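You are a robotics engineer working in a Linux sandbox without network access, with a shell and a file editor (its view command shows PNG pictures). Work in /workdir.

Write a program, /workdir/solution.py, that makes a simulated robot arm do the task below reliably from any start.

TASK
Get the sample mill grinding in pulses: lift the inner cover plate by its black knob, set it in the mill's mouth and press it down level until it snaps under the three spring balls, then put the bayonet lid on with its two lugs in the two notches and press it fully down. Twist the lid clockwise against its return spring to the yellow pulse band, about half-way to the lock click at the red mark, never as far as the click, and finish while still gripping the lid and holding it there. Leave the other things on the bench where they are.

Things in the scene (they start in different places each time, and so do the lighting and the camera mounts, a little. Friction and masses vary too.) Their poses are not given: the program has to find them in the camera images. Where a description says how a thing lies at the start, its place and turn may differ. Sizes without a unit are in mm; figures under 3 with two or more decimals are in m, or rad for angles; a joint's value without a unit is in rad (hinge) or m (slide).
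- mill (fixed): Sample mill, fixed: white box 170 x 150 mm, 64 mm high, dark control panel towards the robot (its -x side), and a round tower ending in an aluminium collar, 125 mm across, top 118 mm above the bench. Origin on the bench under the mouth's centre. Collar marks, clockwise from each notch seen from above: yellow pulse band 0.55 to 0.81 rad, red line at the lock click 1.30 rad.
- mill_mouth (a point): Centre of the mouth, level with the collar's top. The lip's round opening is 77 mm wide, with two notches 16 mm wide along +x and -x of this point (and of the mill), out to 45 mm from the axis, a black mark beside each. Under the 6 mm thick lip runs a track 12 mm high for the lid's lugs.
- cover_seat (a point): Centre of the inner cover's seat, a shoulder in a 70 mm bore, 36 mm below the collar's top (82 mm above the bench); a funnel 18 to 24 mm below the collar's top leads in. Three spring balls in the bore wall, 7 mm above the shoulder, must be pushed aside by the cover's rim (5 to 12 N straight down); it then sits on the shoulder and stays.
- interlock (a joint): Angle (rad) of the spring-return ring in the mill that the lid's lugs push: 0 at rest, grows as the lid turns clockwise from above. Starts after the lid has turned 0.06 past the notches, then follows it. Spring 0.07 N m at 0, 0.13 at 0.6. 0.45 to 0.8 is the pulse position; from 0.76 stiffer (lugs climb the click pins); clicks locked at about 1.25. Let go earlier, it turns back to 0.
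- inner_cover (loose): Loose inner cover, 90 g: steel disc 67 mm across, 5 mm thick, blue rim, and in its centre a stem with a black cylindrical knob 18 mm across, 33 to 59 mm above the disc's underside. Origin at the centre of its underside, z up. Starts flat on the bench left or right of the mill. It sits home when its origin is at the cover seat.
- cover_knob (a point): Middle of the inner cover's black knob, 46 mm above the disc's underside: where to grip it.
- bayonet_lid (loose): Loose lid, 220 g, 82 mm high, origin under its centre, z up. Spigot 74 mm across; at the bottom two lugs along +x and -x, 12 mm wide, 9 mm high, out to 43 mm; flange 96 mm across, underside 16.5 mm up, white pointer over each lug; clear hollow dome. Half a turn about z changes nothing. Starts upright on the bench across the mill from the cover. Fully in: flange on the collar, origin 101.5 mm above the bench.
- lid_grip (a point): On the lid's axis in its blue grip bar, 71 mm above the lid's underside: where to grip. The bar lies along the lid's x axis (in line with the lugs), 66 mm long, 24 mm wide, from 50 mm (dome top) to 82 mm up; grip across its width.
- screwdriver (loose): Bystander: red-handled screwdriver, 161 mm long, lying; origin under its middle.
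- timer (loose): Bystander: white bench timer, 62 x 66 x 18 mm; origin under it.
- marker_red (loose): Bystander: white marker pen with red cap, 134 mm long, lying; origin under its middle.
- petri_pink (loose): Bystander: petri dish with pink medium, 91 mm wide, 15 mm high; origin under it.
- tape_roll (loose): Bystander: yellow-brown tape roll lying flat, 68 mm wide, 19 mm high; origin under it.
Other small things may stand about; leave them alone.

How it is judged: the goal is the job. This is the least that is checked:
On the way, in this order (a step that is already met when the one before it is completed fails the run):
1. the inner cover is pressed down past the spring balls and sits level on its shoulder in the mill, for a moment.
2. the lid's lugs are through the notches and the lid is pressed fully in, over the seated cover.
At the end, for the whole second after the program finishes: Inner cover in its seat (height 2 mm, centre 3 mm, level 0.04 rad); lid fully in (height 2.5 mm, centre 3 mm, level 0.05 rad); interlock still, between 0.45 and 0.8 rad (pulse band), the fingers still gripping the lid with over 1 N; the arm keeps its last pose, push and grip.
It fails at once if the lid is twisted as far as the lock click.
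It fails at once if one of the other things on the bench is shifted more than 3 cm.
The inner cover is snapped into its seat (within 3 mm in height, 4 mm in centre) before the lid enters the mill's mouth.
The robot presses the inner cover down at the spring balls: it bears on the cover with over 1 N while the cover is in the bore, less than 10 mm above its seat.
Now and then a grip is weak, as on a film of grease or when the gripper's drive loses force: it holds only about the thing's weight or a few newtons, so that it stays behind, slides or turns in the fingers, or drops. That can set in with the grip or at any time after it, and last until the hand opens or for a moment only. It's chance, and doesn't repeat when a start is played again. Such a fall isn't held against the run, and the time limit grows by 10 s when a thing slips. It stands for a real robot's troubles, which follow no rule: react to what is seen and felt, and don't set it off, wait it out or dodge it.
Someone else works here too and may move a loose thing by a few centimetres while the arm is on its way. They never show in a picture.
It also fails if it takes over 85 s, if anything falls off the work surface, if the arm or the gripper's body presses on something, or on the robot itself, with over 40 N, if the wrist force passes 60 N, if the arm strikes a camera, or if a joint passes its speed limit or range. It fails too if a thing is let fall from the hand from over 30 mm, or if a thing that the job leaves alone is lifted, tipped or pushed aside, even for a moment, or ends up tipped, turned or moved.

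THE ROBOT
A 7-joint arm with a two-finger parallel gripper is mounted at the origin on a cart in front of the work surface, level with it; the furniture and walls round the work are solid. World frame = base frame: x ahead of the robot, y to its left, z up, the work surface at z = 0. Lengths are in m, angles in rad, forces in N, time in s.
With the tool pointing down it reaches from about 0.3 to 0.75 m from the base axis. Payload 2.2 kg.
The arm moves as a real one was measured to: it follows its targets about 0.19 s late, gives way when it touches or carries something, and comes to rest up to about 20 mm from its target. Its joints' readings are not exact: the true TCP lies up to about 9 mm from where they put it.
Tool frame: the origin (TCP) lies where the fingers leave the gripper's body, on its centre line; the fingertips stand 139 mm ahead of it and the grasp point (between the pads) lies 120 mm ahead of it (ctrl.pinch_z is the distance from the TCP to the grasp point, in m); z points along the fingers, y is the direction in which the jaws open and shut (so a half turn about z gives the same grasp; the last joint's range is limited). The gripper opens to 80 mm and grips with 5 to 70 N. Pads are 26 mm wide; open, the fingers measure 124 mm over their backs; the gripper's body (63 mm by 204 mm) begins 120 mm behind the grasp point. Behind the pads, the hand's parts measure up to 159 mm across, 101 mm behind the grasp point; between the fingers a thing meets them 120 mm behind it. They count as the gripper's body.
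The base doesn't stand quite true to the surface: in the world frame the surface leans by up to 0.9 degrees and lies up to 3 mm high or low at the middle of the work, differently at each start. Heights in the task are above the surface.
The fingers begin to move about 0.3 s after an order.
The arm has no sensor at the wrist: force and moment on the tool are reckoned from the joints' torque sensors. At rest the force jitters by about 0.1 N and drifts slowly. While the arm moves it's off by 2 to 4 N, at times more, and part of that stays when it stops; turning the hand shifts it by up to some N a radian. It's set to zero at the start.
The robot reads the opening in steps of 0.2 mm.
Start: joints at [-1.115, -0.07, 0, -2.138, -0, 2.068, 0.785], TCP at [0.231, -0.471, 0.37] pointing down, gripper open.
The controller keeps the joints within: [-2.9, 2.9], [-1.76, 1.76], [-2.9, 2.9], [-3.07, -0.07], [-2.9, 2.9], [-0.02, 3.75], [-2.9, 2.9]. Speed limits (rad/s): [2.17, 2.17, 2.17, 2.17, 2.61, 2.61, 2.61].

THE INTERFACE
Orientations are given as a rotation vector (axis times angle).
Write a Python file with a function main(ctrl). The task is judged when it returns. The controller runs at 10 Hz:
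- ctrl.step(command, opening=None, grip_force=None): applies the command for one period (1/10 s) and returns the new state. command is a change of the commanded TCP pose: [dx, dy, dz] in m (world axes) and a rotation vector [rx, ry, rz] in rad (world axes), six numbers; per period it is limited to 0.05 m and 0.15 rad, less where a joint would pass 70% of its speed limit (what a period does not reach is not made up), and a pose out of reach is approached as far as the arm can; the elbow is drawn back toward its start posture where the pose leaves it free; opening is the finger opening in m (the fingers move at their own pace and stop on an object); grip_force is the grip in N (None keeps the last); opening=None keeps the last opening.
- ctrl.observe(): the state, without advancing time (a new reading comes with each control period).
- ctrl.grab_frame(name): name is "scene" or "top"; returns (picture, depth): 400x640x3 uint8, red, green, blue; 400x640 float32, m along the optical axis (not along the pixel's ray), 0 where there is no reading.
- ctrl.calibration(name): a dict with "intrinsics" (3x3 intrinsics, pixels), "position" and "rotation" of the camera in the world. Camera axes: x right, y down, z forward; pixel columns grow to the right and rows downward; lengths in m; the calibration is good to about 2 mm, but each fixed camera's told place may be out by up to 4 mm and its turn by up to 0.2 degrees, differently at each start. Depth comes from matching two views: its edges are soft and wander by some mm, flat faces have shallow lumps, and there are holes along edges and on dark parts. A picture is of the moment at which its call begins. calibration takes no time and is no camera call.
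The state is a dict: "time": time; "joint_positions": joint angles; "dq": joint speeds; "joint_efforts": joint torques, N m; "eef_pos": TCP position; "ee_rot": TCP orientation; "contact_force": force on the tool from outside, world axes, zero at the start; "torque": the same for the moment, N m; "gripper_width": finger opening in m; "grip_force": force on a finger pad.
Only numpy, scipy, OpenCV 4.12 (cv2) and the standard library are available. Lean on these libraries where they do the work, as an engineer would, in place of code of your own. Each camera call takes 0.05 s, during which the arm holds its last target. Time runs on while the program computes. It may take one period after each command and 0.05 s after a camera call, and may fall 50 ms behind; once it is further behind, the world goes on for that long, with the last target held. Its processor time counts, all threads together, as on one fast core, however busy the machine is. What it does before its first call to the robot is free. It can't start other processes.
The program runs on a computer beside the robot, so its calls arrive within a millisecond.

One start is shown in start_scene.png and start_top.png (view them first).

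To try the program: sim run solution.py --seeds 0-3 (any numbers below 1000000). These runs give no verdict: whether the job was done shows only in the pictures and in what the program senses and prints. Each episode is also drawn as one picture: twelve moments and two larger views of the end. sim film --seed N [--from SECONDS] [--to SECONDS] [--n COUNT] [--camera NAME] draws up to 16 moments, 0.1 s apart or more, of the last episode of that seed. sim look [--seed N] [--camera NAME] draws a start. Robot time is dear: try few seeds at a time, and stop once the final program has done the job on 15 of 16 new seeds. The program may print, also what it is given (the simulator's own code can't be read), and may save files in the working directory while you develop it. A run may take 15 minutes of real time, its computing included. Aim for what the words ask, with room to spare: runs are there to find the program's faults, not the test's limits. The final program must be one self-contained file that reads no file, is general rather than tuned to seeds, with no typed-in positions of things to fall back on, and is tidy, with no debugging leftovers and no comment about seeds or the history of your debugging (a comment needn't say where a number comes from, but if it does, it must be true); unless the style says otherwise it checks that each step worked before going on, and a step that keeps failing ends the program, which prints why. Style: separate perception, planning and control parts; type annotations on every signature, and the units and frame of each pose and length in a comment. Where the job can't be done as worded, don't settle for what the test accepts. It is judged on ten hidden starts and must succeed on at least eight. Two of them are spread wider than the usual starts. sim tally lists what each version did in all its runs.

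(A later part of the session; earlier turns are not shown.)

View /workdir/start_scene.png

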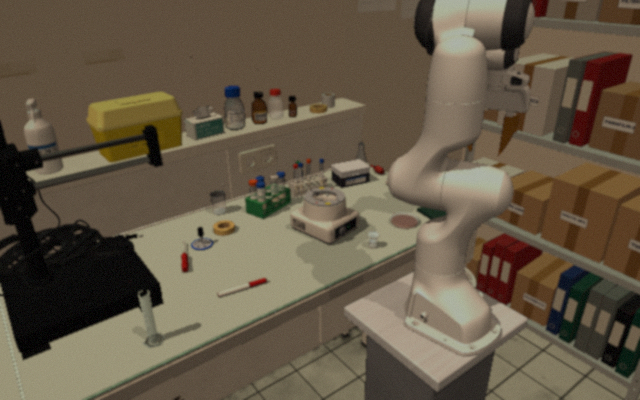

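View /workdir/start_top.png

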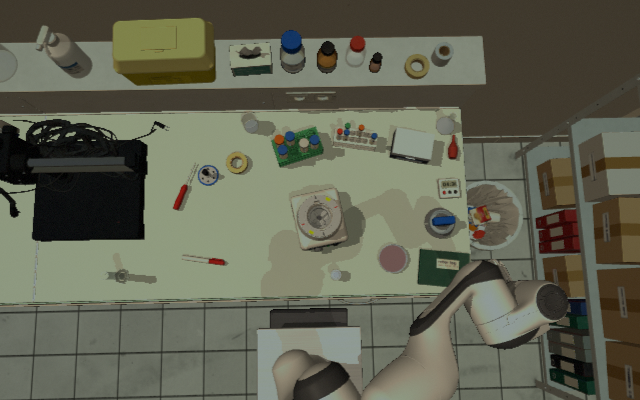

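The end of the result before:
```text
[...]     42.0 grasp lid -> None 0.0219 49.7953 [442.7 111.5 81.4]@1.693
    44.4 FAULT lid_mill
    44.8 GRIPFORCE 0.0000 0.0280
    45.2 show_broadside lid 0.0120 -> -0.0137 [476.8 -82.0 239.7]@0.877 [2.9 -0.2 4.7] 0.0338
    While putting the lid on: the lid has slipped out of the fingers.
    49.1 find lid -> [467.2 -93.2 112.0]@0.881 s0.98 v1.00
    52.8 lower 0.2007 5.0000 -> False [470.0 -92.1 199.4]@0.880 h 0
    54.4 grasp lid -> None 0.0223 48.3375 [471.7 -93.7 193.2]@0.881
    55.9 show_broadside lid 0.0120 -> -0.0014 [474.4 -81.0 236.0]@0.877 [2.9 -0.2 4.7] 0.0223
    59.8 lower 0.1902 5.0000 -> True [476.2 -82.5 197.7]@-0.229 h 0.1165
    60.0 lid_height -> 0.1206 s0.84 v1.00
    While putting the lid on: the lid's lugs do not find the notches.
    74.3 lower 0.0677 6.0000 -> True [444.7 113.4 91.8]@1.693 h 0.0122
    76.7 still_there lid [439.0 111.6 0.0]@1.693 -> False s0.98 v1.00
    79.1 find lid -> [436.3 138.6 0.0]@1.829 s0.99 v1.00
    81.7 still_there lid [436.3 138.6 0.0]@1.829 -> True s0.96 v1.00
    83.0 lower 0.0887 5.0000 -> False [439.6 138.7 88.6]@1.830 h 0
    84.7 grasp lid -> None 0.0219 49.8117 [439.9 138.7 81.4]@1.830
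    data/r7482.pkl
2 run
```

```bash
cd /workdir && wc solution.py && sed -n 1,420p solution.py
```

```bash
cd /workdir && sed -n 421,1000p solution.py
```

```bash
cd /workdir && cat devtail.py faults.py; sim tally
```

```text
 1114  6909 55322 solution.py
"""Load the sample mill (inner cover, then bayonet lid) and hold the lid at the pulse band.

Units are m, rad, N and s.  Frames:
  world  the robot's base frame, used only at the interface to the robot;
  bench  the world frame leaned and raised so that the work surface is z = 0.  The arm and the
         two cameras each place things in it a few mm differently;
  part   origin under the middle of a part, z up.
A yaw is a turn about the bench's z axis, anticlockwise from above.

The top camera finds the things.  The scene camera checks them while the arm hides them from
above, and lines up a held part with the mill's mouth.  Touch gives the last millimetres.
"""
from __future__ import annotations

from dataclasses import dataclass, replace
from typing import Any, Callable

import cv2
import numpy as np
from scipy import ndimage
from scipy.optimize import least_squares, nnls
from scipy.spatial.transform import Rotation

Array = np.ndarray
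Patches = tuple[Array, Array]   # centres (m) and outward normals as long as the area (m^2)

UP = np.array([0.0, 0.0, 1.0])
PERIOD = 0.1   # of the controller (s)

# The mill: heights above the bench (m) and marks (rad, clockwise from a notch).
COLLAR_Z = 0.118
SEAT_Z = 0.082
LID_HOME_Z = 0.1015
PULSE_BAND = (0.55, 0.81)
LOCK_MARK = 1.30

# The part of the bench that is searched: limits of x and y (m, bench frame).
WORK_X = (0.28, 0.78)
WORK_Y = (-0.56, 0.50)


class TaskError(Exception):
    """The job cannot be carried on."""


class Mishap(Exception):
    """A step has not worked; it may be tried again."""


def limit(vector: Array, length: float) -> Array:
    """The vector, shortened to length if it is longer."""
    return vector * min(1.0, length / (np.linalg.norm(vector) + 1e-12))


def turn(yaw: float) -> Rotation:
    """Rotation by yaw (rad) about z."""
    return Rotation.from_rotvec(yaw * UP)


def wrap(angle: float, period: float) -> float:
    """The angle (rad) brought within half a period of zero."""
    return (angle + period / 2) % period - period / 2


@dataclass(frozen=True)
class Pose:
    """Pose of an upright thing: origin (m) and yaw (rad), bench frame."""
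    position: Array
    yaw: float = 0.0

    @property
    def z(self) -> float:
        return float(self.position[2])

    def at_height(self, z: float) -> Pose:
        return Pose(np.r_[self.position[:2], z], self.yaw)

    def shifted(self, shift: Array) -> Pose:
        return Pose(self.position + shift, self.yaw)

    def distance(self, other: Pose) -> float:
        """Level distance (m) between the two origins."""
        return float(np.linalg.norm((self.position - other.position)[:2]))


class Leaning(Pose):
    """Pose of a thing that is not quite upright: it leans along its own y axis."""


@dataclass(frozen=True)
class Surface:
    """The bench frame in the world frame: p_world = lean * p_bench + origin (m)."""
    lean: Rotation
    origin: Array

    @staticmethod
    def from_plane(plane: Array) -> Surface:
        """Surface z = a x + b y + c (m, world frame), leaned about the middle of the work."""
        lean = Rotation.from_rotvec([plane[1], -plane[0], 0.0])
        middle = np.array([np.mean(WORK_X), 0.0, 0.0])
        return Surface(lean, middle + UP * (plane[0] * middle[0] + plane[2]) - lean.apply(middle))


# --------------------------------------------------------------------------------------------
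# Perception
# --------------------------------------------------------------------------------------------

# Strength of a colour in RGB values that are scaled so that the bench is (1, 1, 1).

def blue(rgb: Array) -> Array:
    return np.maximum(rgb[..., 2] - np.maximum(rgb[..., 0], rgb[..., 1]), 0.0)


def yellow_or_red(rgb: Array) -> Array:
    return np.maximum(rgb[..., 0] - 1.2 * rgb[..., 2], 0.0)


def blue_in_any_light(rgb: Array) -> Array:
    return np.maximum(blue(rgb) / (rgb[..., 2] + 0.03) - 0.1, 0.0)


def orange_in_any_light(rgb: Array) -> Array:
    """The fingers' colour."""
    return (rgb[..., 0] - rgb[..., 2]) / (rgb[..., 0] + 0.03)


def midpoints(low: float, high: float, count: int) -> Array:
    """The middles of count equal pieces of an interval."""
    return low + (np.arange(count) + 0.5) * (high - low) / count


def arc_face(radii: tuple[float, float], angles: tuple[float, float], z: float, count: int) -> Patches:
    """An upward-facing piece of a ring (m, rad; part frame), count patches long."""
    r, a = (g.ravel() for g in np.meshgrid(midpoints(*radii, 3), midpoints(*angles, count)))
    area = r * np.ptp(radii) * np.ptp(angles) / r.size
    return np.c_[r * np.cos(a), r * np.sin(a), np.full(r.size, z)], np.outer(area, UP)


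def wall_face(radius: float, angles: tuple[float, float], height: float, count: int) -> Patches:
    """A piece of an upright cylinder's wall from z = 0 up (m, rad; part frame), count patches long."""
    z, a = (g.ravel() for g in np.meshgrid(midpoints(0.0, height, 3), midpoints(*angles, count)))
    outward = np.c_[np.cos(a), np.sin(a), np.zeros(a.size)]
    return radius * outward + np.outer(z, UP), outward * radius * np.ptp(angles) * height / a.size


def rim_faces(sectors: int) -> list[Patches]:
    """The top and the side of the cover's blue rim, each cut into sectors."""
    edges = np.linspace(0, 2 * np.pi, sectors + 1)
    return [face for angles in zip(edges, edges[1:])
            for face in (arc_face((0.0285, 0.0335), angles, 0.005, 96 // sectors),
                         wall_face(0.0335, angles, 0.005, 96 // sectors))]


def bar_faces(length: float, width: float, heights: tuple[float, float], rounding: float) -> list[Patches]:
    """The top and the four sides of a bar along x with rounded edges (m, part frame)."""
    low, high = np.array([[-length / 2, -width / 2, heights[0]], [length / 2, width / 2, heights[1]]])
    sides = np.array([UP, [1, 0, 0], [-1, 0, 0], [0, 1, 0], [0, -1, 0]])
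    points, normals = [], []
    for side in sides:
        axis = int(np.flatnonzero(side)[0])
        ticks = [midpoints(a, b, int((b - a) / 0.002)) for a, b in zip(low, high)]
        ticks[axis] = (high if side[axis] > 0 else low)[[axis]]
        sharp = np.stack(np.meshgrid(*ticks), -1).reshape(-1, 3)
        core = np.clip(sharp, low + [rounding, rounding, 0], high - rounding)
        shrink = rounding / np.linalg.norm(sharp - core, axis=1, keepdims=True)
        area = np.prod(np.delete(high - low, axis)) / len(sharp) * shrink ** 3
        points.append(core + (sharp - core) * shrink)
        normals.append((sharp - core) * shrink / rounding * area)
    all_points, all_normals = np.vstack(points), np.vstack(normals)
    nearest = np.argmax(all_normals * [1, 1, 1.5] @ sides.T, axis=1)
    return [(all_points[nearest == i], all_normals[nearest == i]) for i in range(len(sides))]


class Pattern:
    """The faces of one colour on a thing, as small patches (m, part frame).  A face is evenly lit."""

    def __init__(self, faces: list[Patches], colour: Callable[[Array], Array], round_: bool) -> None:
        self.points = np.vstack([points for points, _ in faces])
        self.normals = np.vstack([normals for _, normals in faces])
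        self.faces = np.concatenate([np.full(len(points), i) for i, (points, _) in enumerate(faces)])
        self.colour = colour
        self.round = round_   # looks the same at any yaw

    def at(self, pose: Pose) -> Array:
        """The patches' centres (m, bench frame) with the thing at pose."""
        return turn(pose.yaw).apply(self.points) + pose.position


COVER_RIM = Pattern(rim_faces(1), blue, True)
# The rim in pieces, for when the hand's shadow falls across it.
COVER_SECTORS = Pattern(rim_faces(6), blue, True)
LID_BAR = Pattern(bar_faces(0.066, 0.024, (0.050, 0.080), 0.005), blue, False)
# The bar as one face, for when the hand's shadow falls across it.  Seen so, it seems 3 mm higher.
LID_OUTLINE = Pattern([(LID_BAR.points + 0.003 * UP, LID_BAR.normals)], blue_in_any_light, False)
COLLAR_MARKS = Pattern([arc_face((0.0505, 0.0595), (notch - end, notch - start), COLLAR_Z, 8)
                        for notch in (0.0, np.pi)
                        for start, end in (PULSE_BAND, (LOCK_MARK - 0.025, LOCK_MARK + 0.025))],
                       yellow_or_red, False)


@dataclass(frozen=True)
class Frame:
    """A picture: RGB with the bench as (1, 1, 1), and depth (m, 0 where unknown)."""
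    rgb: Array
    depth: Array


@dataclass(frozen=True)
class Match:
    """A pattern fitted to a picture."""
    pose: Pose       # in the camera's own bench frame
    score: float     # correlation of pattern and picture, at most 1
    visible: float   # share of the pattern that nothing well in front of it hides


def in_work_area(points: Array) -> Array:
    """Which of the points (m, bench frame) lie low over the searched part of the bench."""
    x, y, z = np.moveaxis(points, -1, 0)
    return (x > WORK_X[0]) & (x < WORK_X[1]) & (y > WORK_Y[0]) & (y < WORK_Y[1]) & (z < 0.25)


class Camera:
    """A fixed RGB-D camera that answers in its own estimate of the bench frame."""

    def __init__(self, ctrl: Any, name: str, blur: float) -> None:
        """blur is the standard deviation (pixels) of the picture's point spread."""
        self.ctrl, self.name, self.blur = ctrl, name, blur
        calibration = ctrl.calibration(name)
        self.intrinsics = np.asarray(calibration["intrinsics"])
        self.position = np.asarray(calibration["position"])
        self.rotation = Rotation.from_rotvec(calibration["rotation"]).as_matrix()
        self.white = np.ones(3, np.float32)
        self.plane = self._find_bench()
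        surface = Surface.from_plane(self.plane)
        self.position = surface.lean.inv().apply(self.position - surface.origin)
        self.rotation = surface.lean.inv().as_matrix() @ self.rotation

    def _find_bench(self) -> Array:
        """Take the bench's colour as white; return its plane z = a x + b y + c (m, world frame)."""
        frame = self.grab(1)
        points = self.cloud(frame, 3)
        near = in_work_area(points) & (np.abs(points[..., 2]) < 0.02)
        if near.sum() < 300:
            raise TaskError(f"the {self.name} camera does not see the bench")
        self.white = np.median(frame.rgb[::3, ::3][near], axis=0)
        terms, z = np.c_[points[near][:, :2], np.ones(near.sum())], points[near][:, 2]
        return least_squares(lambda p: terms @ p - z, np.zeros(3), lambda p: terms.copy(),
                             loss="cauchy", f_scale=0.004).x

    def grab(self, count: int) -> Frame:
        """The mean of count pictures."""
        shots = [self.ctrl.grab_frame(self.name) for _ in range(count)]
        rgb = sum(picture.astype(np.float32) for picture, _ in shots) / (count * self.white)
        readings = sum((depth > 0).astype(np.float32) for _, depth in shots)
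        return Frame(rgb, sum(depth for _, depth in shots) / np.maximum(readings, 1))

    def cloud(self, frame: Frame, stride: int = 1) -> Array:
        """The point (m) that each pixel sees; the camera's own place where there is no reading."""
        depth = frame.depth[::stride, ::stride]
        v, u = np.indices(depth.shape, np.float32) * stride
        to_ray = (self.rotation @ np.linalg.inv(self.intrinsics)).astype(np.float32)
        return np.stack([u * depth, v * depth, depth], -1) @ to_ray.T + self.position.astype(np.float32)

    def project(self, points: Array) -> tuple[Array, Array, Array]:
        """Column, row and depth (m) of points (m, bench frame)."""
        q = (points - self.position) @ self.rotation @ self.intrinsics.T
        return q[..., 0] / q[..., 2], q[..., 1] / q[..., 2], q[..., 2]

    def back_project(self, row: float, column: float, z: float) -> Array:
        """The point (m, bench frame) at height z that a pixel looks at."""
        ray = self.rotation @ np.linalg.solve(self.intrinsics, [column, row, 1.0])
        return self.position + ray * (z - self.position[2]) / ray[2]

    def view_axes(self, point: Array) -> tuple[Array, Array, float]:
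        """Level unit vectors (bench frame) along and across the line of sight to a point (m),
        and that line's fall per unit of level distance."""
        ray = point - self.position
        run = float(np.linalg.norm(ray[:2]))
        along = ray * [1, 1, 0] / run
        return along, np.cross(UP, along), -ray[2] / run

    def colour_near(self, frame: Frame, colour: Callable[[Array], Array], point: Array) -> Array:
        """Picture of a colour's strength, without what lies well behind a point (m, bench frame)."""
        behind = frame.depth > self.project(point)[2] + 0.12
        return colour(frame.rgb) * (1 - cv2.erode(behind.astype(np.uint8), None))

    def seek(self, frame: Frame, pattern: Pattern, guess: Pose, reach: float) -> Pose:
        """The guess, slid at its height onto the most colour; reach (m) is as seen in the picture."""
        facing = turn(guess.yaw).apply(pattern.normals) @ (self.position - guess.position) > 0
        along, across, fall = self.view_axes(guess.position)
        steps = np.arange(-reach, reach + 0.001, 0.002)
        shifts = np.array([a * across + b * along / fall for a in steps for b in steps])
        u, v, _ = self.project(pattern.at(guess)[facing][::5] + shifts[:, None])
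        colour = self.colour_near(frame, pattern.colour, guess.position)
        strength = ndimage.map_coordinates(colour, [v, u], order=1).mean(axis=1)
        return guess.shifted(shifts[np.argmax(strength)])

    def fit(self, frame: Frame, pattern: Pattern, guess: Pose, free_yaw: bool) -> Match:
        """Fit a pattern to the picture at the guess's height.  The guess must be within two pixels."""
        sight = self.position - pattern.at(guess).mean(axis=0)
        area = turn(guess.yaw).apply(pattern.normals) @ sight
        facing = area > 0
        weights = [area[facing] * (pattern.faces[facing] == n) / area.max()
                   for n in np.unique(pattern.faces[facing])]
        u, v, depth = self.project(pattern.at(guess)[facing])
        rows, columns = (np.arange(max(int(c.min()) - 5, 0), min(int(c.max()) + 7, size))
                         for c, size in zip((v, u), frame.depth.shape))
        if min(len(rows), len(columns)) < 8:
            return Match(guess, 0.0, 0.0)
        window = np.ix_(rows, columns)

        def pose_at(x: Array) -> Pose:
            return Pose(guess.position + [0.001 * x[0], 0.001 * x[1], 0.0], guess.yaw + 0.02 * x[2:].sum())

        def draw(pose: Pose) -> Array:
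            """A blurred picture of each face."""
            pu, pv, _ = self.project(pattern.at(pose)[facing])
            down = np.exp(-0.5 * ((rows[:, None] - pv) / self.blur) ** 2)
            across = np.exp(-0.5 * ((columns - pu[:, None]) / self.blur) ** 2)
            return np.stack([(down * w) @ across for w in weights], -1)

        drawn = draw(guess).sum(axis=-1)
        used = (frame.depth[window] == 0) | (frame.depth[window] > depth.min() - 0.03)
        visible = float(drawn[used].sum() / drawn.sum())
        used &= ndimage.maximum_filter(drawn, 7) > 0.2 * drawn.max()
        if pattern.colour is not yellow_or_red:
            used &= ~ndimage.binary_dilation(orange_in_any_light(frame.rgb[window]) > 0.35)
        colour = self.colour_near(frame, pattern.colour, guess.position)[window][used].astype(float)
        if visible < 0.3 or len(colour) < 30 or colour.std() < 0.004:
            return Match(guess, 0.0, visible)

        def misfit(x: Array) -> Array:
            terms = np.c_[draw(pose_at(x))[used], np.ones(len(colour))]
            return terms @ nnls(terms, colour)[0] - colour

        result = least_squares(misfit, np.full(3 if free_yaw else 2, 0.01), method="lm",
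                               xtol=1e-2, ftol=1e-4, max_nfev=40)
        score = np.sqrt(max(0.0, 1 - np.mean(result.fun ** 2) / colour.var()))
        return Match(pose_at(result.x), float(score), visible)


def best_rings(picture: Array, inner: float, outer: float, reach: float, count: int) -> list[tuple[int, int]]:
    """Rows and columns, best first, at which a picture is most like a ring on an empty disc of
    radius reach.  Radii are in pixels."""
    n = int(np.ceil(reach))
    r = np.hypot(*np.mgrid[-n:n + 1, -n:n + 1])
    ring = (r >= inner) & (r <= outer)
    rest = (r <= reach) & ~ring
    response = cv2.filter2D(picture.astype(np.float32), -1, ring / ring.sum() - rest / rest.sum())
    peaks = []
    for _ in range(count):
        column, row = cv2.minMaxLoc(response)[3]
        peaks.append((row, column))
        cv2.circle(response, (column, row), int(outer), -1.0, -1)
    return peaks


def find_mill(top: Camera, frame: Frame) -> Pose | None:
    """The mill (bench frame): its collar is found by height, then fixed by the marks on it."""
    points = top.cloud(frame)
    scale = top.intrinsics[0, 0] / (top.position[2] - COLLAR_Z)   # pixels per m
    level = in_work_area(points) & (np.abs(points[..., 2] - COLLAR_Z) < 0.012)
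    row, column = best_rings(level, 0.040 * scale, 0.061 * scale, 0.075 * scale, 1)[0]
    centre = top.back_project(row, column, COLLAR_Z) * [1, 1, 0]
    colour = cv2.GaussianBlur(yellow_or_red(frame.rgb), (0, 0), 1.0)

    def mark_strength(yaw: float) -> float:
        u, v, _ = top.project(COLLAR_MARKS.at(Pose(centre, yaw)))
        return float(ndimage.map_coordinates(colour, [v, u], order=1) @ COLLAR_MARKS.normals[:, 2])

    yaw = max(np.arange(-np.pi / 2, np.pi / 2, 0.04), key=mark_strength)
    match = top.fit(frame, COLLAR_MARKS, Pose(centre, yaw), True)
    return match.pose if match.score > 0.7 else None


def with_lean(top: Camera, frame: Frame, cover: Pose) -> Pose:
    """The cover's pose (bench frame), marked as leaning if its knob is not over its middle."""
    knob_z = cover.z + 0.050
    u, v, depth = top.project(cover.at_height(knob_z).position)
    radius = int(0.042 * top.intrinsics[0, 0] / depth)
    near = cv2.circle(np.zeros(frame.depth.shape, np.uint8), (int(u), int(v)), radius, 1, -1)
    labels, count = ndimage.label((near > 0) & (frame.rgb.max(axis=-1) < 0.25))
    if count == 0:
        return cover
    rows, columns = np.nonzero(labels == 1 + np.argmax(np.bincount(labels.ravel())[1:]))
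    lean = (top.back_project(rows.mean(), columns.mean(), knob_z) - cover.position)[:2]
    if np.linalg.norm(lean) < 0.009:
        return cover
    return Leaning(cover.position, float(np.arctan2(-lean[0], lean[1])))


def find_cover(top: Camera, frame: Frame, mill: Pose) -> Pose | None:
    """The inner cover (bench frame), knob up, on the bench or on the mill: found by its blue rim."""
    points = top.cloud(frame)
    low = in_work_area(points)
    scale = top.intrinsics[0, 0] / (top.position[2] - 0.04)   # pixels per m
    matches = []
    for row, column in best_rings(low * blue(frame.rgb), 0.028 * scale, 0.035 * scale, 0.045 * scale, 3):
        disc = cv2.circle(np.zeros(low.shape, np.uint8), (column, row), int(0.030 * scale), 1, -1)
        heights = points[low & (disc > 0)][:, 2]
        if len(heights) < 50:
            continue
        z = float(np.percentile(heights, 40)) - 0.005
        z = 0.0 if z < 0.010 else z
        guess = Pose(top.back_project(row, column, z + 0.005)).at_height(z)
        on_mill = z > 0.05 and guess.distance(mill) < 0.11
        if z < 0.03 or on_mill:
            match = top.fit(frame, COVER_RIM, guess, False)
            if match.score > (0.55 if z > 0.0 else 0.75) and match.visible > 0.6:   # off the bench it may lean
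                matches.append(match)
    if not matches:
        return None
    pose = max(matches, key=lambda match: match.score).pose
    return with_lean(top, frame, pose) if pose.z > 0.0 else pose


def find_lid(top: Camera, frame: Frame, mill: Pose) -> Pose | None:
    """The lid (bench frame) standing upright, on the bench or on the mill: found by its blue bar."""
    points = top.cloud(frame)
    tinted = blue(frame.rgb) > 0.25 * frame.rgb[..., 2] + 0.03
```

```text
    labels, _ = ndimage.label(tinted & in_work_area(points) & (points[..., 2] > 0.04))
    matches = []
    for number, box in enumerate(ndimage.find_objects(labels), 1):
        blob = points[box][labels[box] == number]
        if not 110 < len(blob) < 400:
            continue
        crest = float(np.percentile(blob[:, 2], 70))
        face = blob[blob[:, 2] > crest - 0.012]
        axis = np.linalg.eigh(np.cov(face[:, :2].T))[1][:, 1]
        origin = np.r_[face[:, :2].mean(axis=0), 0.0 if crest < 0.092 else crest - 0.080]
        guess = Pose(origin, float(np.arctan2(axis[1], axis[0])))
        if guess.z < 0.025 or guess.distance(mill) < 0.11:
            matches.append(top.fit(frame, LID_BAR, guess, True))
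    best = max(matches, key=lambda match: match.score, default=None)
    return best.pose if best and best.score > 0.92 and best.visible > 0.85 else None


@dataclass(frozen=True)
class Part:
    """A loose part, how it looks and how it is held.  Lengths in m, heights above its underside."""
    name: str
    pattern: Pattern
    pattern_in_hand: Pattern
    find: Callable[[Camera, Frame, Pose], Pose | None]
    height: float
    grip_height: float
    grip_width: float
    opening: float   # of the fingers as they go down over it
    weight: float    # N


COVER = Part("inner cover", COVER_RIM, COVER_SECTORS, find_cover, 0.059, 0.046, 0.018, 0.050, 0.9)
LID = Part("lid", LID_BAR, LID_OUTLINE, find_lid, 0.082, 0.076, 0.024, 0.070, 2.2)


class Eyes:
    """Both cameras.  Poses given and returned are in the top camera's bench frame."""

    def __init__(self, ctrl: Any) -> None:
        self.top, self.scene = Camera(ctrl, "top", 0.6), Camera(ctrl, "scene", 1.0)
        self.surface = Surface.from_plane((self.top.plane + self.scene.plane) / 2)
        mill = find_mill(self.top, self.top.grab(2)) or find_mill(self.top, self.top.grab(4))
        if mill is None:
            raise TaskError("the top camera does not find the mill")
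        self.mill = mill
        frame = self.scene.grab(5)
        match = self.scene.fit(frame, COLLAR_MARKS, self.scene.seek(frame, COLLAR_MARKS, mill, 0.012), False)
        if match.score < 0.6:
            raise TaskError("the scene camera does not find the marks on the mill's collar")
        self.to_scene = match.pose.position - mill.position   # m, from the top camera's places to its
        self.along, self.across, self.fall = self.scene.view_axes(mill.position + COLLAR_Z * UP)
        self.broadside = float(np.arctan2(self.across[1], self.across[0]))   # yaw with x across the view

    def find(self, part: Part) -> Pose | None:
        """The part's pose, if it can be seen from above."""
        return part.find(self.top, self.top.grab(1), self.mill)

    def still_there(self, part: Part, pose: Pose) -> bool | None:
        """Whether the part is at pose; None if the scene camera's view of that place is blocked."""
        expected = pose.shifted(self.to_scene)
        match = self.scene.fit(self.scene.grab(2), part.pattern, expected, not part.pattern.round)
        if match.score > 0.8 and match.visible > 0.5:
            return bool(match.pose.distance(expected) < 0.008 and abs(match.pose.yaw - pose.yaw) < 0.25)
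        return False if match.visible > 0.9 else None

    def side_view(self) -> Frame:
        return self.scene.grab(3)

    def off_axis(self, frame: Frame, part: Part, z: float, yaw: float) -> Array | None:
        """How far (m, level) a held part with the given yaw (rad) seems to be from the mill's axis,
        supposing that its underside is at height z (m).  Across the line of sight this is good
        to about a millimetre; along it, it is only as good as z."""
        pattern = part.pattern_in_hand
        centred = Pose(self.mill.position + self.to_scene + z * UP, yaw)
        match = self.scene.fit(frame, pattern, self.scene.seek(frame, pattern, centred, 0.028), False)
        return match.pose.position - centred.position if match.score > 0.6 else None

    def fingers_across(self, frame: Frame, z: float) -> float | None:
        """How far (m) across the line of sight the hand is from the mill's axis, with its grasp
        point at height z (m) and its yaw broadside, so that the fingers show as one stripe."""
        step = 0.001
        offsets, heights = np.arange(-0.040, 0.0405, step), z + np.arange(0.030, 0.056, 0.003)
        axis = self.mill.position + self.to_scene
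        u, v, _ = self.scene.project(axis + offsets[:, None, None] * self.across + heights[:, None] * UP)
        colour = orange_in_any_light(frame.rgb)
        profile = ndimage.map_coordinates(colour, [v, u], order=1).mean(axis=1)
        ground = np.percentile(profile, 25)
        stripe = np.clip(((profile - ground) / (profile.max() - ground + 1e-6) - 0.3) / 0.4, 0.0, 1.0)
        labels, _ = ndimage.label(stripe > 0)
        stripe *= labels == labels[np.argmax(ndimage.uniform_filter1d(stripe, 21))]
        if profile.max() - ground < 0.15 or not 0.018 < stripe.sum() * step < 0.034:
            return None
        return float(stripe @ offsets / stripe.sum())

    def lid_height(self) -> float | None:
        """Height (m) of the lid's underside, if it is seen on the mill's axis, lugs at the notches."""
        offset = self.off_axis(self.side_view(), LID, LID_HOME_Z, self.mill.yaw)
        if offset is None or abs(offset @ self.across) > 0.008:
            return None
        return LID_HOME_Z + self.fall * float(offset @ self.along)


# --------------------------------------------------------------------------------------------
# Planning
# --------------------------------------------------------------------------------------------

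TRAVEL_SPEED = 0.28   # m/s
TURN_SPEED = 1.0      # rad/s


def straight_path(start: Pose, end: Pose, speed: float, turn_speed: float = 0.7) -> list[Pose]:
    """One pose per period along a line, starting and stopping gently.  Speeds are means (m/s, rad/s)."""
    shift, swing = end.position - start.position, end.yaw - start.yaw
    duration = max(np.linalg.norm(shift) / speed, abs(swing) / turn_speed, 0.3)
    shares = np.linspace(0, 1, int(np.ceil(duration / PERIOD)) + 1)[1:]
    return [Pose(start.position + s * shift, start.yaw + s * swing) for s in shares ** 2 * (3 - 2 * shares)]


def travel_path(start: Pose, end: Pose, cruise: float, mill: Pose) -> list[Pose]:
    """One pose per period: up to the height cruise (m), across, and down, with rounded corners.
    Well away from the mill the climb slants along the way, away from what stands round the work."""
    def corner(pose: Pose, other: Pose) -> Pose:
        room = np.clip(pose.distance(mill) - 0.24, 0.0, 0.04)
        slant = limit((other.position - pose.position) * [0.3, 0.3, 0], room)
        return pose.shifted(slant).at_height(max(cruise, pose.z))

    knots = np.array([np.r_[p.position, p.yaw] for p in (start, corner(start, end), corner(end, start), end)])
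    legs = np.diff(knots, axis=0)
    durations = np.maximum(np.linalg.norm(legs[:, :3] * [1, 1, 1.8], axis=1) / TRAVEL_SPEED,
                           np.abs(legs[:, 3]) / TURN_SPEED)
    times = np.r_[0.0, np.cumsum(durations + 1e-6)]
    clock = np.arange(-0.3, times[-1] + 0.4, PERIOD)
    samples = np.transpose([np.interp(clock, times, column) for column in knots.T])
    samples = ndimage.gaussian_filter1d(samples, 1.5, axis=0, mode="nearest")
    return [Pose(row[:3], row[3]) for row in samples] + [end]


def sweep_path(centre: Pose) -> list[Pose]:
    """One pose per period: slow, widening sweeps about centre, mainly along its x axis."""
    corners = 0.001 * np.array([(0, 0, 0), (5.5, 0, 0), (-6, 0, 0), (-6, 2.2, 0), (6, 2.2, 0),
                                (6, -2.2, 0), (-6, -2.2, 0), (-11, 0, 0), (11, 0, 0)])   # m
    knots = centre.position + turn(centre.yaw).apply(corners)
    lengths = np.r_[0.0, np.cumsum(np.linalg.norm(np.diff(knots, axis=0), axis=1))]
    steps = np.arange(0.0, lengths[-1], 0.009 * PERIOD)
    return [Pose(p, centre.yaw) for p in np.transpose([np.interp(steps, lengths, c) for c in knots.T])]


def grasp_yaw(part: Pose) -> float:
    """Yaw of the hand (rad) with the jaws along the part's y axis: of the two, the one with less
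    turning to come and the wrist in range."""
    easiest = np.arctan2(part.position[1], part.position[0]) / 2 + 0.5
    return float(easiest + wrap(part.yaw - easiest, np.pi))


def poses_aside(pose: Pose, z: float, yaw: float) -> list[Pose]:
    """Poses of the hand at height z (m), nearest first, in which the arm does not hide pose from
    above.  They lie to its right, as the forearm bulges to the left.  The hand keeps its yaw (rad)
    as far as the wrist's range lets it."""
    bearing = np.arctan2(pose.position[1], pose.position[0])
    radius = np.clip(np.linalg.norm(pose.position[:2]), 0.45, 0.62)
    first = max(bearing - (0.36 if bearing < -0.35 else 0.6), -1.2)
    return [Pose(np.array([radius * np.cos(b), radius * np.sin(b), z]), float(np.clip(yaw, b - 1.5, b + 3.0)))
            for b in (first, min(first - 0.2, -1.15))]


# --------------------------------------------------------------------------------------------
# Control
# --------------------------------------------------------------------------------------------

# The arm's links up to the TCP: modified Denavit-Hartenberg a (m), d (m) and alpha (rad).
LINKS = ((0, 0.333, 0), (0, 0, -np.pi / 2), (0, 0.316, np.pi / 2), (0.0825, 0, np.pi / 2),
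         (-0.0825, 0.384, -np.pi / 2), (0, 0, np.pi / 2), (0.088, 0.173, np.pi / 2))
JOINT_STEP = 0.6 * PERIOD * np.array([2.17] * 4 + [2.61] * 3)        # rad, most per period
# How the arm follows its command, chosen to match its recorded motion.
JOINT_STIFFNESS = np.diag([40.0, 30, 50, 25, 35, 25, 10])            # N m/rad
JOINT_DAMPING = np.diag([4.0, 6, 5, 5, 3, 2, 1])                     # N m s/rad
TOOL_STIFFNESS = np.diag([420.0, 420, 420, 15, 15, 15])              # N/m, N m/rad
TOOL_DAMPING = np.diag([37.0, 37, 37, 2, 2, 2])                      # N s/m, N m s/rad
FRICTION = np.array([0.75, 0.90, 0.77, 0.72, 0.60, 0.72, 0.32])      # N m
FRICTION_BIAS = np.array([-0.6, -1.5, 0.0, 0.85, -0.3, 0.0, 0.08])   # N m
ELBOW_RETURN = 0.065   # share of joint 3's angle that is drawn back each period
SPRING = 800.0         # N/m, stiffness straight down
ERROR_CAP = np.array([0.0025] * 3 + [0.012] * 3)   # m, rad: most error that is fed back
TRIM_CAP = np.array([0.008] * 3 + [0.03] * 3)      # m, rad: largest integral term
TOOL_DOWN = Rotation.from_rotvec([np.pi, 0.0, 0.0])
GRIP = 50.0           # N
FULL_OPENING = 0.08   # m


def jacobian(joints: Array) -> Array:
    """Geometric Jacobian of the TCP (world frame; m and rad per rad)."""
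    pose, origins, axes = np.eye(4), [], []
    for (a, d, alpha), angle in zip(LINKS, joints):
        ca, sa, c, s = np.cos(alpha), np.sin(alpha), np.cos(angle), np.sin(angle)
        pose = pose @ [[c, -s, 0, a], [s * ca, c * ca, -sa, -sa * d], [s * sa, c * sa, ca, ca * d], [0, 0, 0, 1]]
        origins.append(pose[:3, 3])
        axes.append(pose[:3, 2])
    return np.vstack([np.cross(axes, origins[-1] - np.array(origins)).T, np.transpose(axes)])


class Arm:
    """Servo of the hand, with the fingers pointing straight at the bench.

    Poses are the grasp point's, in the bench frame as the joints' readings give it; at yaw 0 the
    jaws open along y.  The arm is soft and its joints stick, so the command is set beyond the goal
    by what friction, damping and the wanted push will take, and the remaining error is fed back.
    """

    def __init__(self, ctrl: Any, surface: Surface) -> None:
        self.ctrl, self.surface = ctrl, surface
        self.state = ctrl.observe()
        # The commanded TCP position (m) and orientation, world frame.
        self.sent = (np.array(self.state["eef_pos"]), Rotation.from_rotvec(self.state["ee_rot"]))
        self.goal = self.pose
        self.earlier_goals = (self.goal, self.goal)
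        self.trim = np.zeros(6)   # integral term (m, rad; world frame)
        self.opening = FULL_OPENING
        self.held: Part | None = None

    @property
    def pose(self) -> Pose:
        to_bench = self.surface.lean.inv()
        axes = (to_bench * Rotation.from_rotvec(self.state["ee_rot"])).as_matrix()
        tcp = to_bench.apply(self.state["eef_pos"] - self.surface.origin)
        return Pose(tcp + self.ctrl.pinch_z * axes[:, 2], float(np.arctan2(axes[1, 0], axes[0, 0])))

    @property
    def force(self) -> Array:
        """Force on the tool (N, world frame); only its change over a short move is to be trusted."""
        return np.asarray(self.state["contact_force"])

    @property
    def width(self) -> float:
        """Finger opening (m)."""
        return float(self.state["gripper_width"])

    @property
    def grip(self) -> float:
        """Force on a finger pad (N)."""
        return float(self.state["grip_force"])

    def _tcp(self, pose: Pose) -> tuple[Array, Rotation]:
        """World position (m) and orientation of the TCP for a pose of the grasp point."""
        lean = self.surface.lean
        return (lean.apply(pose.position + self.ctrl.pinch_z * UP) + self.surface.origin,
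                lean * turn(pose.yaw) * TOOL_DOWN)

    def _error(self, pose: Pose) -> Array:
        """Shift and turn (m, rad; world frame) from the TCP as it is to the TCP at pose."""
        position, rotation = self._tcp(pose)
        return np.r_[position - self.state["eef_pos"],
                     (rotation * Rotation.from_rotvec(self.state["ee_rot"]).inv()).as_rotvec()]

    def _give(self, jac: Array, error: Array, advance: Array, push: float) -> Array:
        """How far the TCP would stay behind its command (m, rad; world frame), with error still to
        go, its goal moving by advance per period, and push (N) to exert downwards."""
        inverse = np.linalg.pinv(jac)
        elbow = -ELBOW_RETURN * self.state["joint_positions"][2] * (np.eye(7) - inverse @ jac)[:, 2]
        to_go = inverse @ error + 2 * elbow - 0.12 * np.asarray(self.state["dq"])
        torque = (0.87 * FRICTION * np.tanh(to_go / 0.0004) + FRICTION_BIAS
                  + (JOINT_DAMPING + jac.T @ TOOL_DAMPING @ jac) @ (inverse @ advance + elbow) / PERIOD
                  - push * jac[:3].T @ self.surface.lean.apply(UP))
        return jac @ np.linalg.solve(JOINT_STIFFNESS + jac.T @ TOOL_STIFFNESS @ jac, torque)

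    def _send(self, step: Array) -> None:
        """Change the commanded TCP pose by step (m, rad; world frame) and run one period."""
        self.state = self.ctrl.step(step, self.opening, GRIP)
        self.sent = (self.sent[0] + step[:3], Rotation.from_rotvec(step[3:]) * self.sent[1])
        self.earlier_goals = (self.earlier_goals[1], self.goal)
        if self.held is not None and self.width < 0.35 * self.held.grip_width:
            lost, self.held = self.held, None
            raise Mishap(f"the {lost.name} has slipped out of the fingers")

    def tick(self, goal: Pose | None = None, push: float | None = None, yielding: bool = False) -> None:
< truncated lines 275-277 >
... corrected: the arm leans on what is under
        it.  If yielding, neither is the sideways position, so that a bore can guide the hand.
        """
        self.goal = goal or self.goal
        late_error, last_error, error = (self._error(g) for g in (*self.earlier_goals, self.goal))
        advance = error - last_error
        steady = np.abs(error - late_error).max() < 0.008
        if push is not None:
            late_error[2] = 0.0
        if yielding:
            error[:2] = late_error[:2] = advance[:2] = 0.0
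        late_error = np.clip(late_error, -ERROR_CAP, ERROR_CAP)
        if steady:
            self.trim = np.clip(self.trim + 0.1 * late_error, -TRIM_CAP, TRIM_CAP)
        jac = jacobian(self.state["joint_positions"])
        weight = self.held.weight if self.held else 0.0
        lead = (self._give(jac, error, advance, (push or 0.0) - weight)
                - 0.35 * advance + self.trim + 0.4 * late_error)
        position, rotation = self._tcp(self.goal)
        step = np.r_[position + lead[:3] - self.sent[0],
                     (Rotation.from_rotvec(lead[3:]) * rotation * self.sent[1].inv()).as_rotvec()]
        excess = max(1.0, np.linalg.norm(step[:3]) / 0.048, np.linalg.norm(step[3:]) / 0.145,
                     np.max(np.abs(np.linalg.pinv(jac) @ step) / JOINT_STEP))
        self._send(step / excess)

    def rest(self, periods: int) -> None:
        """Leave the command as it is."""
        for _ in range(periods):
            self._send(np.zeros(6))

    def follow(self, path: list[Pose], check: Callable[[], None] | None = None) -> None:
        """Move through poses, one per period, calling check after each; stop at a collision."""
        forces = [self.force]
        for pose in path:
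            self.tick(pose)
            if check:
                check()
            forces = forces[-4:] + [self.force]
            if np.linalg.norm(forces[-1] - forces[0]) > 16.0:
                self.relax()
                raise Mishap("the hand has run into something")

    def move(self, goal: Pose, speed: float) -> None:
        """Move in a straight line at a mean speed (m/s)."""
        self.follow(straight_path(self.goal, goal, speed))

    def settle(self, tolerance: float, patience: int) -> None:
        """Wait, for at most patience periods, until the hand is within tolerance (m) of its goal."""
        good = 0
        for _ in range(patience):
            self.tick()
            error = self._error(self.goal)
            at_part = error[:3] + np.cross(error[3:], -0.17 * UP)
            close = np.linalg.norm(at_part) < tolerance and np.linalg.norm(error[3:]) < 8 * tolerance
            good = good + 1 if close else 0
            if good == 2:
                return

    def lower(self, floor: float, force: float, speed: float, yielding: bool = False) -> bool:
        """Go straight down at speed (m/s) to the height floor (m), or until the hand stands still
        against force (N).  Returns whether it was stopped; if so, it is left pressing."""
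        ramp = self.goal.z   # the end of a spring that draws the hand down
        heights, forces = [self.pose.z], [self.force[2]]
        memory = int(force / (SPRING * speed * PERIOD)) + 5
        while heights[-1] > floor:
            pull = SPRING * (heights[-1] - ramp)
            still = len(heights) > 5 and heights[-3] - heights[-1] < 0.0004
            felt = forces[-1] - min(forces[-memory:])
            if (still and pull > force and felt > 0.5 * force) or pull > force + 16.0:
                return True
            ramp -= speed * PERIOD * min(1.0, len(heights) / 3)
            place = self.goal.position[:2]
            if yielding:
                here = self.pose.position[:2]
                place = here + limit(place - here, 0.001)
            z = max(ramp, heights[-1] - 0.001 - 0.25 * speed, self.goal.z - 1.5 * speed * PERIOD)
            self.tick(replace(self.goal, position=np.r_[place, z]), SPRING * (z - ramp), yielding)
            heights.append(self.pose.z)
            forces.append(self.force[2])
        return False

    def relax(self) -> None:
        """Take the goal to where the hand is, so that it all but stops pushing."""
        self.goal = replace(self.goal, position=self.pose.position)
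        self.earlier_goals = (self.goal, self.goal)
        for _ in range(3):
            self.tick(push=1.0, yielding=True)

    def set_fingers(self, opening: float) -> None:
        """Open or close the fingers to an opening (m), and wait until they have stopped."""
        self.opening, self.held = opening, None
        widths = []
        for _ in range(25):
            self.tick(push=0.0, yielding=True)
            widths.append(self.width)
            if abs(widths[-1] - opening) < 0.002 or (len(widths) > 6 and np.ptp(widths[-3:]) < 0.0003):
                return

    def grasp(self, part: Part) -> None:
        """Close the fingers on the part and check the width; they bend by a few mm as they grip."""
        self.set_fingers(0.0)
        if not -0.008 < self.width - part.grip_width < 0.002:
            raise Mishap(f"the fingers closed to {1000 * self.width:.0f} mm, not on the {part.name}'s grip")
        self.held = part


# --------------------------------------------------------------------------------------------
# The job
# --------------------------------------------------------------------------------------------

TIP = 0.019            # the fingertips stand this far below the grasp point (m)
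EMPTY_CRUISE = 0.195   # height of the grasp point (m) at which the empty hand clears the mill
LOADED_CRUISE = 0.156  # height (m) at which a part's underside is carried
MOUTH_OPENING = 0.034  # finger opening (m) that fits into the mill's mouth
TRIES = 5


class Job:
    """The steps of the job, each one checked, and what to do when one goes wrong."""

    def __init__(self, ctrl: Any) -> None:
        self.eyes = Eyes(ctrl)
        self.arm = Arm(ctrl, self.eyes.surface)
        self.mill = self.eyes.mill
        self.notch_axis = turn(self.mill.yaw).apply([1.0, 0.0, 0.0])   # unit vector, bench frame
        # Where the parts were last known to be (top camera's bench frame); None if not known.
        self.places = {part: self.eyes.find(part) for part in (COVER, LID)}
        self.to_arm = np.zeros(3)   # from a place as the top camera sees it to the arm's reading (m)
        self.height_felt = False    # whether to_arm's z has been found by touch
        self.spots: dict[Part, tuple[Pose, Pose]] = {}   # hand and part, when last picked off the bench
        self.hang = 0.0             # the hand's height reading less the held part's height (m)
        self.regripped: set[Part] = set()

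    def run(self) -> None:
        self.persist("finding the fingers in the scene camera", self.sight_fingers, self.let_go)
        self.persist("seating the inner cover", self.seat_cover, self.let_go)
        self.persist("putting the lid on", self.fit_lid, self.let_go)
        self.persist("twisting the lid", self.twist_lid, self.regrip_lid)
        print("The lid is held at the pulse band.")

    @staticmethod
    def persist(name: str, step: Callable[[], None], recover: Callable[[], None]) -> None:
        """Do a step; after a mishap, recover and do it again."""
        for attempt in range(TRIES):
            try:
                if attempt:
                    recover()
                step()
                return
            except Mishap as mishap:
                print(f"While {name}: {mishap}.")
        raise TaskError(f"{name} has failed {TRIES} times")

    @property
    def part_height(self) -> float:
        """Height (m) of the held part's underside above the bench."""
        return self.arm.pose.z - self.hang

    def travel(self, goal: Pose) -> None:
        """Take the hand to goal, over the top of everything unless it is close by."""
        arm = self.arm
        if goal.distance(arm.goal) < 0.01:
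            path = straight_path(arm.goal, goal, 0.1)
        else:
            cruise = LOADED_CRUISE + self.hang if arm.held else EMPTY_CRUISE
            path = travel_path(arm.goal, goal, cruise, self.mill)
        arm.follow(path, self.check_grip)

    def check_grip(self) -> None:
        """Ask for a fresh grip when the grip is felt to be weak.  If a fresh one on the same part
        is no better, the work goes on with it, and the later checks tell whether it held."""
        part = self.arm.held
        if part and self.arm.grip < 0.8 * GRIP and part not in self.regripped:
            self.regripped.add(part)
            raise Mishap(f"the grip on the {part.name} is weak")

    def sight_fingers(self) -> None:
        """Show the empty hand over the mill to learn its error across the scene camera's view."""
        arm, eyes = self.arm, self.eyes
        arm.opening = COVER.opening
        self.travel(Pose(self.mill.position + EMPTY_CRUISE * UP, eyes.broadside))
        arm.settle(0.002, 4)
        seen = eyes.fingers_across(eyes.side_view(), arm.pose.z)
        if seen is None:
            raise Mishap("the fingers are not seen over the mill")
        self.to_arm = eyes.across * ((arm.pose.position - self.mill.position) @ eyes.across - seen)

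    # ---- picking up and letting go

    def look_for(self, part: Part, near: Pose) -> Pose:
        """Take the arm out of the top camera's view of a place and find the part."""
        for pose in poses_aside(near, EMPTY_CRUISE, self.arm.goal.yaw):
            self.travel(pose)
            self.arm.rest(1)
            place = self.eyes.find(part) or self.eyes.find(part)
            if place is not None:
                return place
        raise Mishap(f"the {part.name} is nowhere to be seen standing upright")

    def go_over(self, part: Part, place: Pose) -> None:
        """Bring the open hand to just above the part at place.  The knob is taken with the pads
        broadside: across the view the hand's error is known, and along it the jaws centre the knob."""
        if part is LID:
            self.arm.opening, yaw = part.opening, grasp_yaw(place)
        elif isinstance(place, Leaning):   # closing jaws stand the knob up
            self.arm.opening, yaw = FULL_OPENING, grasp_yaw(place)
        else:
            self.arm.opening, yaw = part.opening, self.eyes.broadside
        self.travel(Pose(place.position + self.to_arm + (part.height + TIP + 0.025) * UP, yaw))
        self.arm.settle(0.002, 5)

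    def approach(self, part: Part) -> Pose:
        """Go over the part, following it if it has been moved meanwhile; return its pose."""
        place, self.places[part] = self.places[part], None
        if place is not None:
            self.go_over(part, place)
            if self.eyes.still_there(part, place):
                return place
        for _ in range(TRIES):
            before, place = place, self.look_for(part, place or self.arm.goal)
            self.go_over(part, place)
            settled = place.z > 0.0 or (before is not None and place.distance(before) < 0.003)
            if settled or self.eyes.still_there(part, place) is not False:
                return place
        raise Mishap(f"the {part.name} does not stay in one place")

    def feel_height(self, cover: Pose) -> None:
        """Touch the cover's disc with the open fingertips to learn the arm's error in height."""
        expected = cover.z + 0.005 + TIP
        touched = self.arm.lower(expected - 0.018, 4.0, 0.04)
        self.arm.relax()
        if not touched or self.arm.pose.z > expected + 0.018:
            raise Mishap("the fingertips did not come down on the cover's disc")
        self.to_arm[2] = self.arm.pose.z - expected
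        self.height_felt = True

    def pick(self, part: Part) -> Pose:
        """Grasp the part; return where it was found."""
        arm = self.arm
        place = self.approach(part)
        if not self.height_felt:
            self.feel_height(place)
        grip_z = place.z + self.to_arm[2] + part.grip_height
        if place.z > 0.05:   # it lies on or in the mill: the fingertips stay above the collar
            grip_z = max(grip_z, COLLAR_Z + 0.004 + self.to_arm[2] + TIP)
        if arm.lower(grip_z + 0.008, 5.0, 0.04):
            arm.relax()
            raise Mishap(f"the fingers came down on the {part.name}, not beside its grip")
        arm.move(arm.goal.at_height(grip_z), 0.05)
        arm.settle(0.0015, 6)
        arm.grasp(part)
        self.hang = arm.pose.z - place.z
        if place.z == 0.0 or part not in self.spots:
            self.spots[part] = (arm.pose, place)
        return place

    def let_go(self) -> None:
        """Put what is still held back on its spot on the bench, open the hand and lift it clear."""
        arm, part = self.arm, self.arm.held
        if part:
            hand, place = self.spots[part]
            arm.relax()
            self.travel(hand.at_height(min(arm.goal.z, place.z + 0.03 + self.hang)))
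            arm.settle(0.002, 5)
            arm.lower(place.z - 0.012 + self.hang, 6.0, 0.03)
            arm.relax()
            self.places[part] = place
        arm.set_fingers(float(np.clip(arm.width + 0.02, MOUTH_OPENING, FULL_OPENING)))
        arm.move(arm.goal.shifted(0.06 * UP), 0.1)

    # ---- putting a part into the mill

    def show_broadside(self, part: Part, doubt: float) -> float:
        """Carry the held part over the mill and show it to the scene camera with the pads broadside.

        Returns how far (m) the part sits from the middle of the pads, along the hand's x axis.
        A part that seems more than doubt (m) too near or too far has slid down or up instead.
        """
        arm, eyes = self.arm, self.eyes
        over = self.mill.shifted(self.to_arm).at_height(LOADED_CRUISE + self.hang)
        self.travel(replace(over, yaw=eyes.broadside))
        arm.settle(0.002, 5)
        frame = eyes.side_view()
        seen = eyes.off_axis(frame, part, self.part_height, eyes.broadside)
        fingers = eyes.fingers_across(frame, arm.pose.z)
        if seen is None or fingers is None:
            raise Mishap(f"the {part.name} is not seen in the hand")
        if abs(seen @ eyes.along) > doubt:
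            self.hang -= eyes.fall * float(seen @ eyes.along)
        return float(seen @ eyes.across - fingers)

    def lands_on_collar(self) -> bool:
        """Lower the held part gently into the mouth; whether it has come to rest on the collar instead."""
        landed = self.arm.lower(COLLAR_Z - 0.009 + self.hang, 5.0, 0.016)
        if landed:
            self.arm.relax()
            self.hang = self.arm.pose.z - COLLAR_Z
        return landed

    def enter_with_cover(self) -> None:
        """From over the mill, line the held cover up by sight and bring it down into the mouth."""
        arm, eyes = self.arm, self.eyes
        arm.move(replace(arm.goal.at_height(COLLAR_Z + 0.018 + self.hang), yaw=self.mill.yaw), 0.04)
        arm.settle(0.002, 4)
```

```text

import pickle,functools
_LOG=[];_FR=[];_EV=[];_T=[0];_J=[]
def _f(x):
    if isinstance(x,np.ndarray): return '['+' '.join('%.1f'%(v*1e3) for v in x)+']'
    if isinstance(x,Pose): return _f(x.position)+'@%.3f'%x.yaw
    if isinstance(x,Match): return 'M(%s s%.2f v%.2f)'%(_f(x.pose),x.score,x.visible)
    if isinstance(x,Part): return x.name
    if isinstance(x,Pattern): return [k for k,v in globals().items() if v is x][0]
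    if isinstance(x,(float,np.floating)): return '%.4f'%x
    return str(x)
def D(*a): print('%.1f'%_T[0],*map(_f,a))
def _wrap(cls,name,extra=lambda s:()):
    f=getattr(cls,name)
    def g(s,*a,**k):
        r=f(s,*a,**k);a=[x for x in a if not isinstance(x,Frame)];D(name,*a[:2],'->',r,*extra(s));_EV.append((_T[0],name,[_f(x) for x in a],len(_FR),_J[0].arm.pose.position if _J else None));return r
    setattr(cls,name,g)
for n in('find','still_there','off_axis','lid_height','fingers_across'):_wrap(Eyes,n,lambda s:('s%.2f v%.2f'%_M[0],))
_M=[(0,0)];_fit0=Camera.fit
def _fit(s,*a):
    m=_fit0(s,*a);_M[0]=(m.score,m.visible);return m
Camera.fit=_fit
_wrap(Arm,'grasp',lambda s:(s.width,s.state['grip_force'],s.pose))
_wrap(Arm,'lower',lambda s:(s.pose,'h',_J[0].part_height if s.held else 0))
for n in('feel_height','seat_cover','slide_into_notches','show_broadside','sight_fingers','twist_lid'):_wrap(Job,n,lambda s:(s.arm.pose,s.to_arm,s.arm.width))
_run0=Job.run
def _run(s):
    _J.append(s);D('mill',s.mill,s.eyes.to_scene);_run0(s)
Job.run=_run
_send0=Arm._send
def _send(s,*a):
    g=s.state['grip_force']
    try:_send0(s,*a)
    finally:
        _T[0]=s.state['time'];_LOG.append((dict(s.state),s.goal.position,s.goal.yaw,s.pose.position,s.pose.yaw,s.trim.copy(),(s.surface.lean.inv()*Rotation.from_rotvec(s.state['ee_rot'])).as_matrix()))
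        if s.held and abs(g-s.state['grip_force'])>10:D('GRIPFORCE',s.state['grip_force'],s.width)
Arm._send=_send
_grab0=Camera.grab
def _grab(s,n):
    f=_grab0(s,n);_FR.append((_T[0],s.name,(f.rgb[60:330,100:540]).astype('f2'),f.depth[60:330,100:540]));return f
Camera.grab=_grab
_main0=main
def main(ctrl):
    cal={n:ctrl.calibration(n) for n in('top','scene')}
    try:_main0(ctrl)
    finally:
        name='data/r%04d.pkl'%(int(abs(cal['top']['position'][0])*1e6)%10000);print(name)
        e=_J[0].eyes;cal['eyes']=dict(mill=(e.mill.position,e.mill.yaw),to_scene=e.to_scene,scene={k:v for k,v in vars(e.scene).items() if k!='ctrl'},top={k:v for k,v in vars(e.top).items() if k!='ctrl'})
        pickle.dump((cal,_LOG,_FR,_EV),open(name,'wb'))

class _Faulty:
    def __init__(s,c): s.c=c;s.until=-1;s.done=set();s.w=0;s.weak=False
    def __getattr__(s,k): return getattr(s.c,k)
    def step(s,cmd,opening=None,grip=None):
        j=_J[0] if _J else None;t=_T[0]
        if j and j.arm.held:
            a=j.arm;p='cover' if a.held is COVER else 'lid';d=a.pose.distance(j.mill)
            for name,cond in((p+'_lift',j.part_height>.10 and d>.12),(p+'_edge',d<.085 and j.part_height>.13),(p+'_mill',d<.012 and j.part_height>.13)):
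                if name in FAULTS and name not in s.done and cond:
                    s.done.add(name);s.until=t+.55;s.w=a.width+.012;D('FAULT',name)
            if 'weak_twist' in FAULTS and 'wt' not in s.done and p=='lid' and j.part_height<.104 and d<.02:
                s.done.add('wt');s.weak=True;D('FAULT weak')
        if opening and opening>.03:s.weak=False
        return s.c.step(cmd,s.w if t<s.until else opening,5. if s.weak else grip)
_m1=main
def main(ctrl): _m1(_Faulty(ctrl))
if 'cover_off' in FAULTS:
    _e0=Job.enter_with_cover
    def _e(s):
        s.hang+=.005;_e0(s)
    Job.enter_with_cover=_e
if 'no_snap' in FAULTS:
    _p0=Job.press_cover;_n=[]
    def _p(s,h):
        if _n:return _p0(s,h)
        _n.append(1);s.arm.lower(SEAT_Z+h,2.,.015,True);s.arm.relax();return None
    Job.press_cover=_p
version 1, cap.py: 8 runs, on seeds 0-7; peak wrist force 0 N, highest fall 0 mm, largest shift of a thing to be left alone 0 mm
version 2, ex1.py: 2 runs, on seeds 0-1; peak wrist force 1 N, highest fall 0 mm, largest shift of a thing to be left alone 0 mm
version 3, ex1.py: 2 runs, on seeds 0-1; peak wrist force 20 N, highest fall 0 mm, largest shift of a thing to be left alone 0 mm
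version 4, dev.py: 2 runs, on seeds 0-1; peak wrist force 21 N, highest fall 0 mm, largest shift of a thing to be left alone 0 mm
version 5, dev.py: 4 runs, on seeds 1-4; peak wrist force 19 N, highest fall 0 mm, largest shift of a thing to be left alone 0 mm
version 6, dev.py: 4 runs, on seeds 2-5; peak wrist force 20 N, highest fall 0 mm, largest shift of a thing to be left alone 0 mm
version 7, dev.py: 6 runs, on seeds 4-9; peak wrist force 22 N, highest fall 0 mm, largest shift of a thing to be left alone 0 mm
version 8, f1.py: 1 runs, on seeds 8; peak wrist force 19 N, highest fall 99 mm, largest shift of a thing to be left alone 0 mm
version 9, f2.py: 1 runs, on seeds 10; peak wrist force 19 N, highest fall 121 mm, largest shift of a thing to be left alone 9 mm
version 10, f3.py: 1 runs, on seeds 11; peak wrist force 18 N, highest fall 28 mm, largest shift of a thing to be left alone 0 mm
version 11, f3.py: 2 runs, on seeds 11-12; peak wrist force 21 N, highest fall 35 mm, largest shift of a thing to be left alone 0 mm
The program as it stands hasn't run.
```

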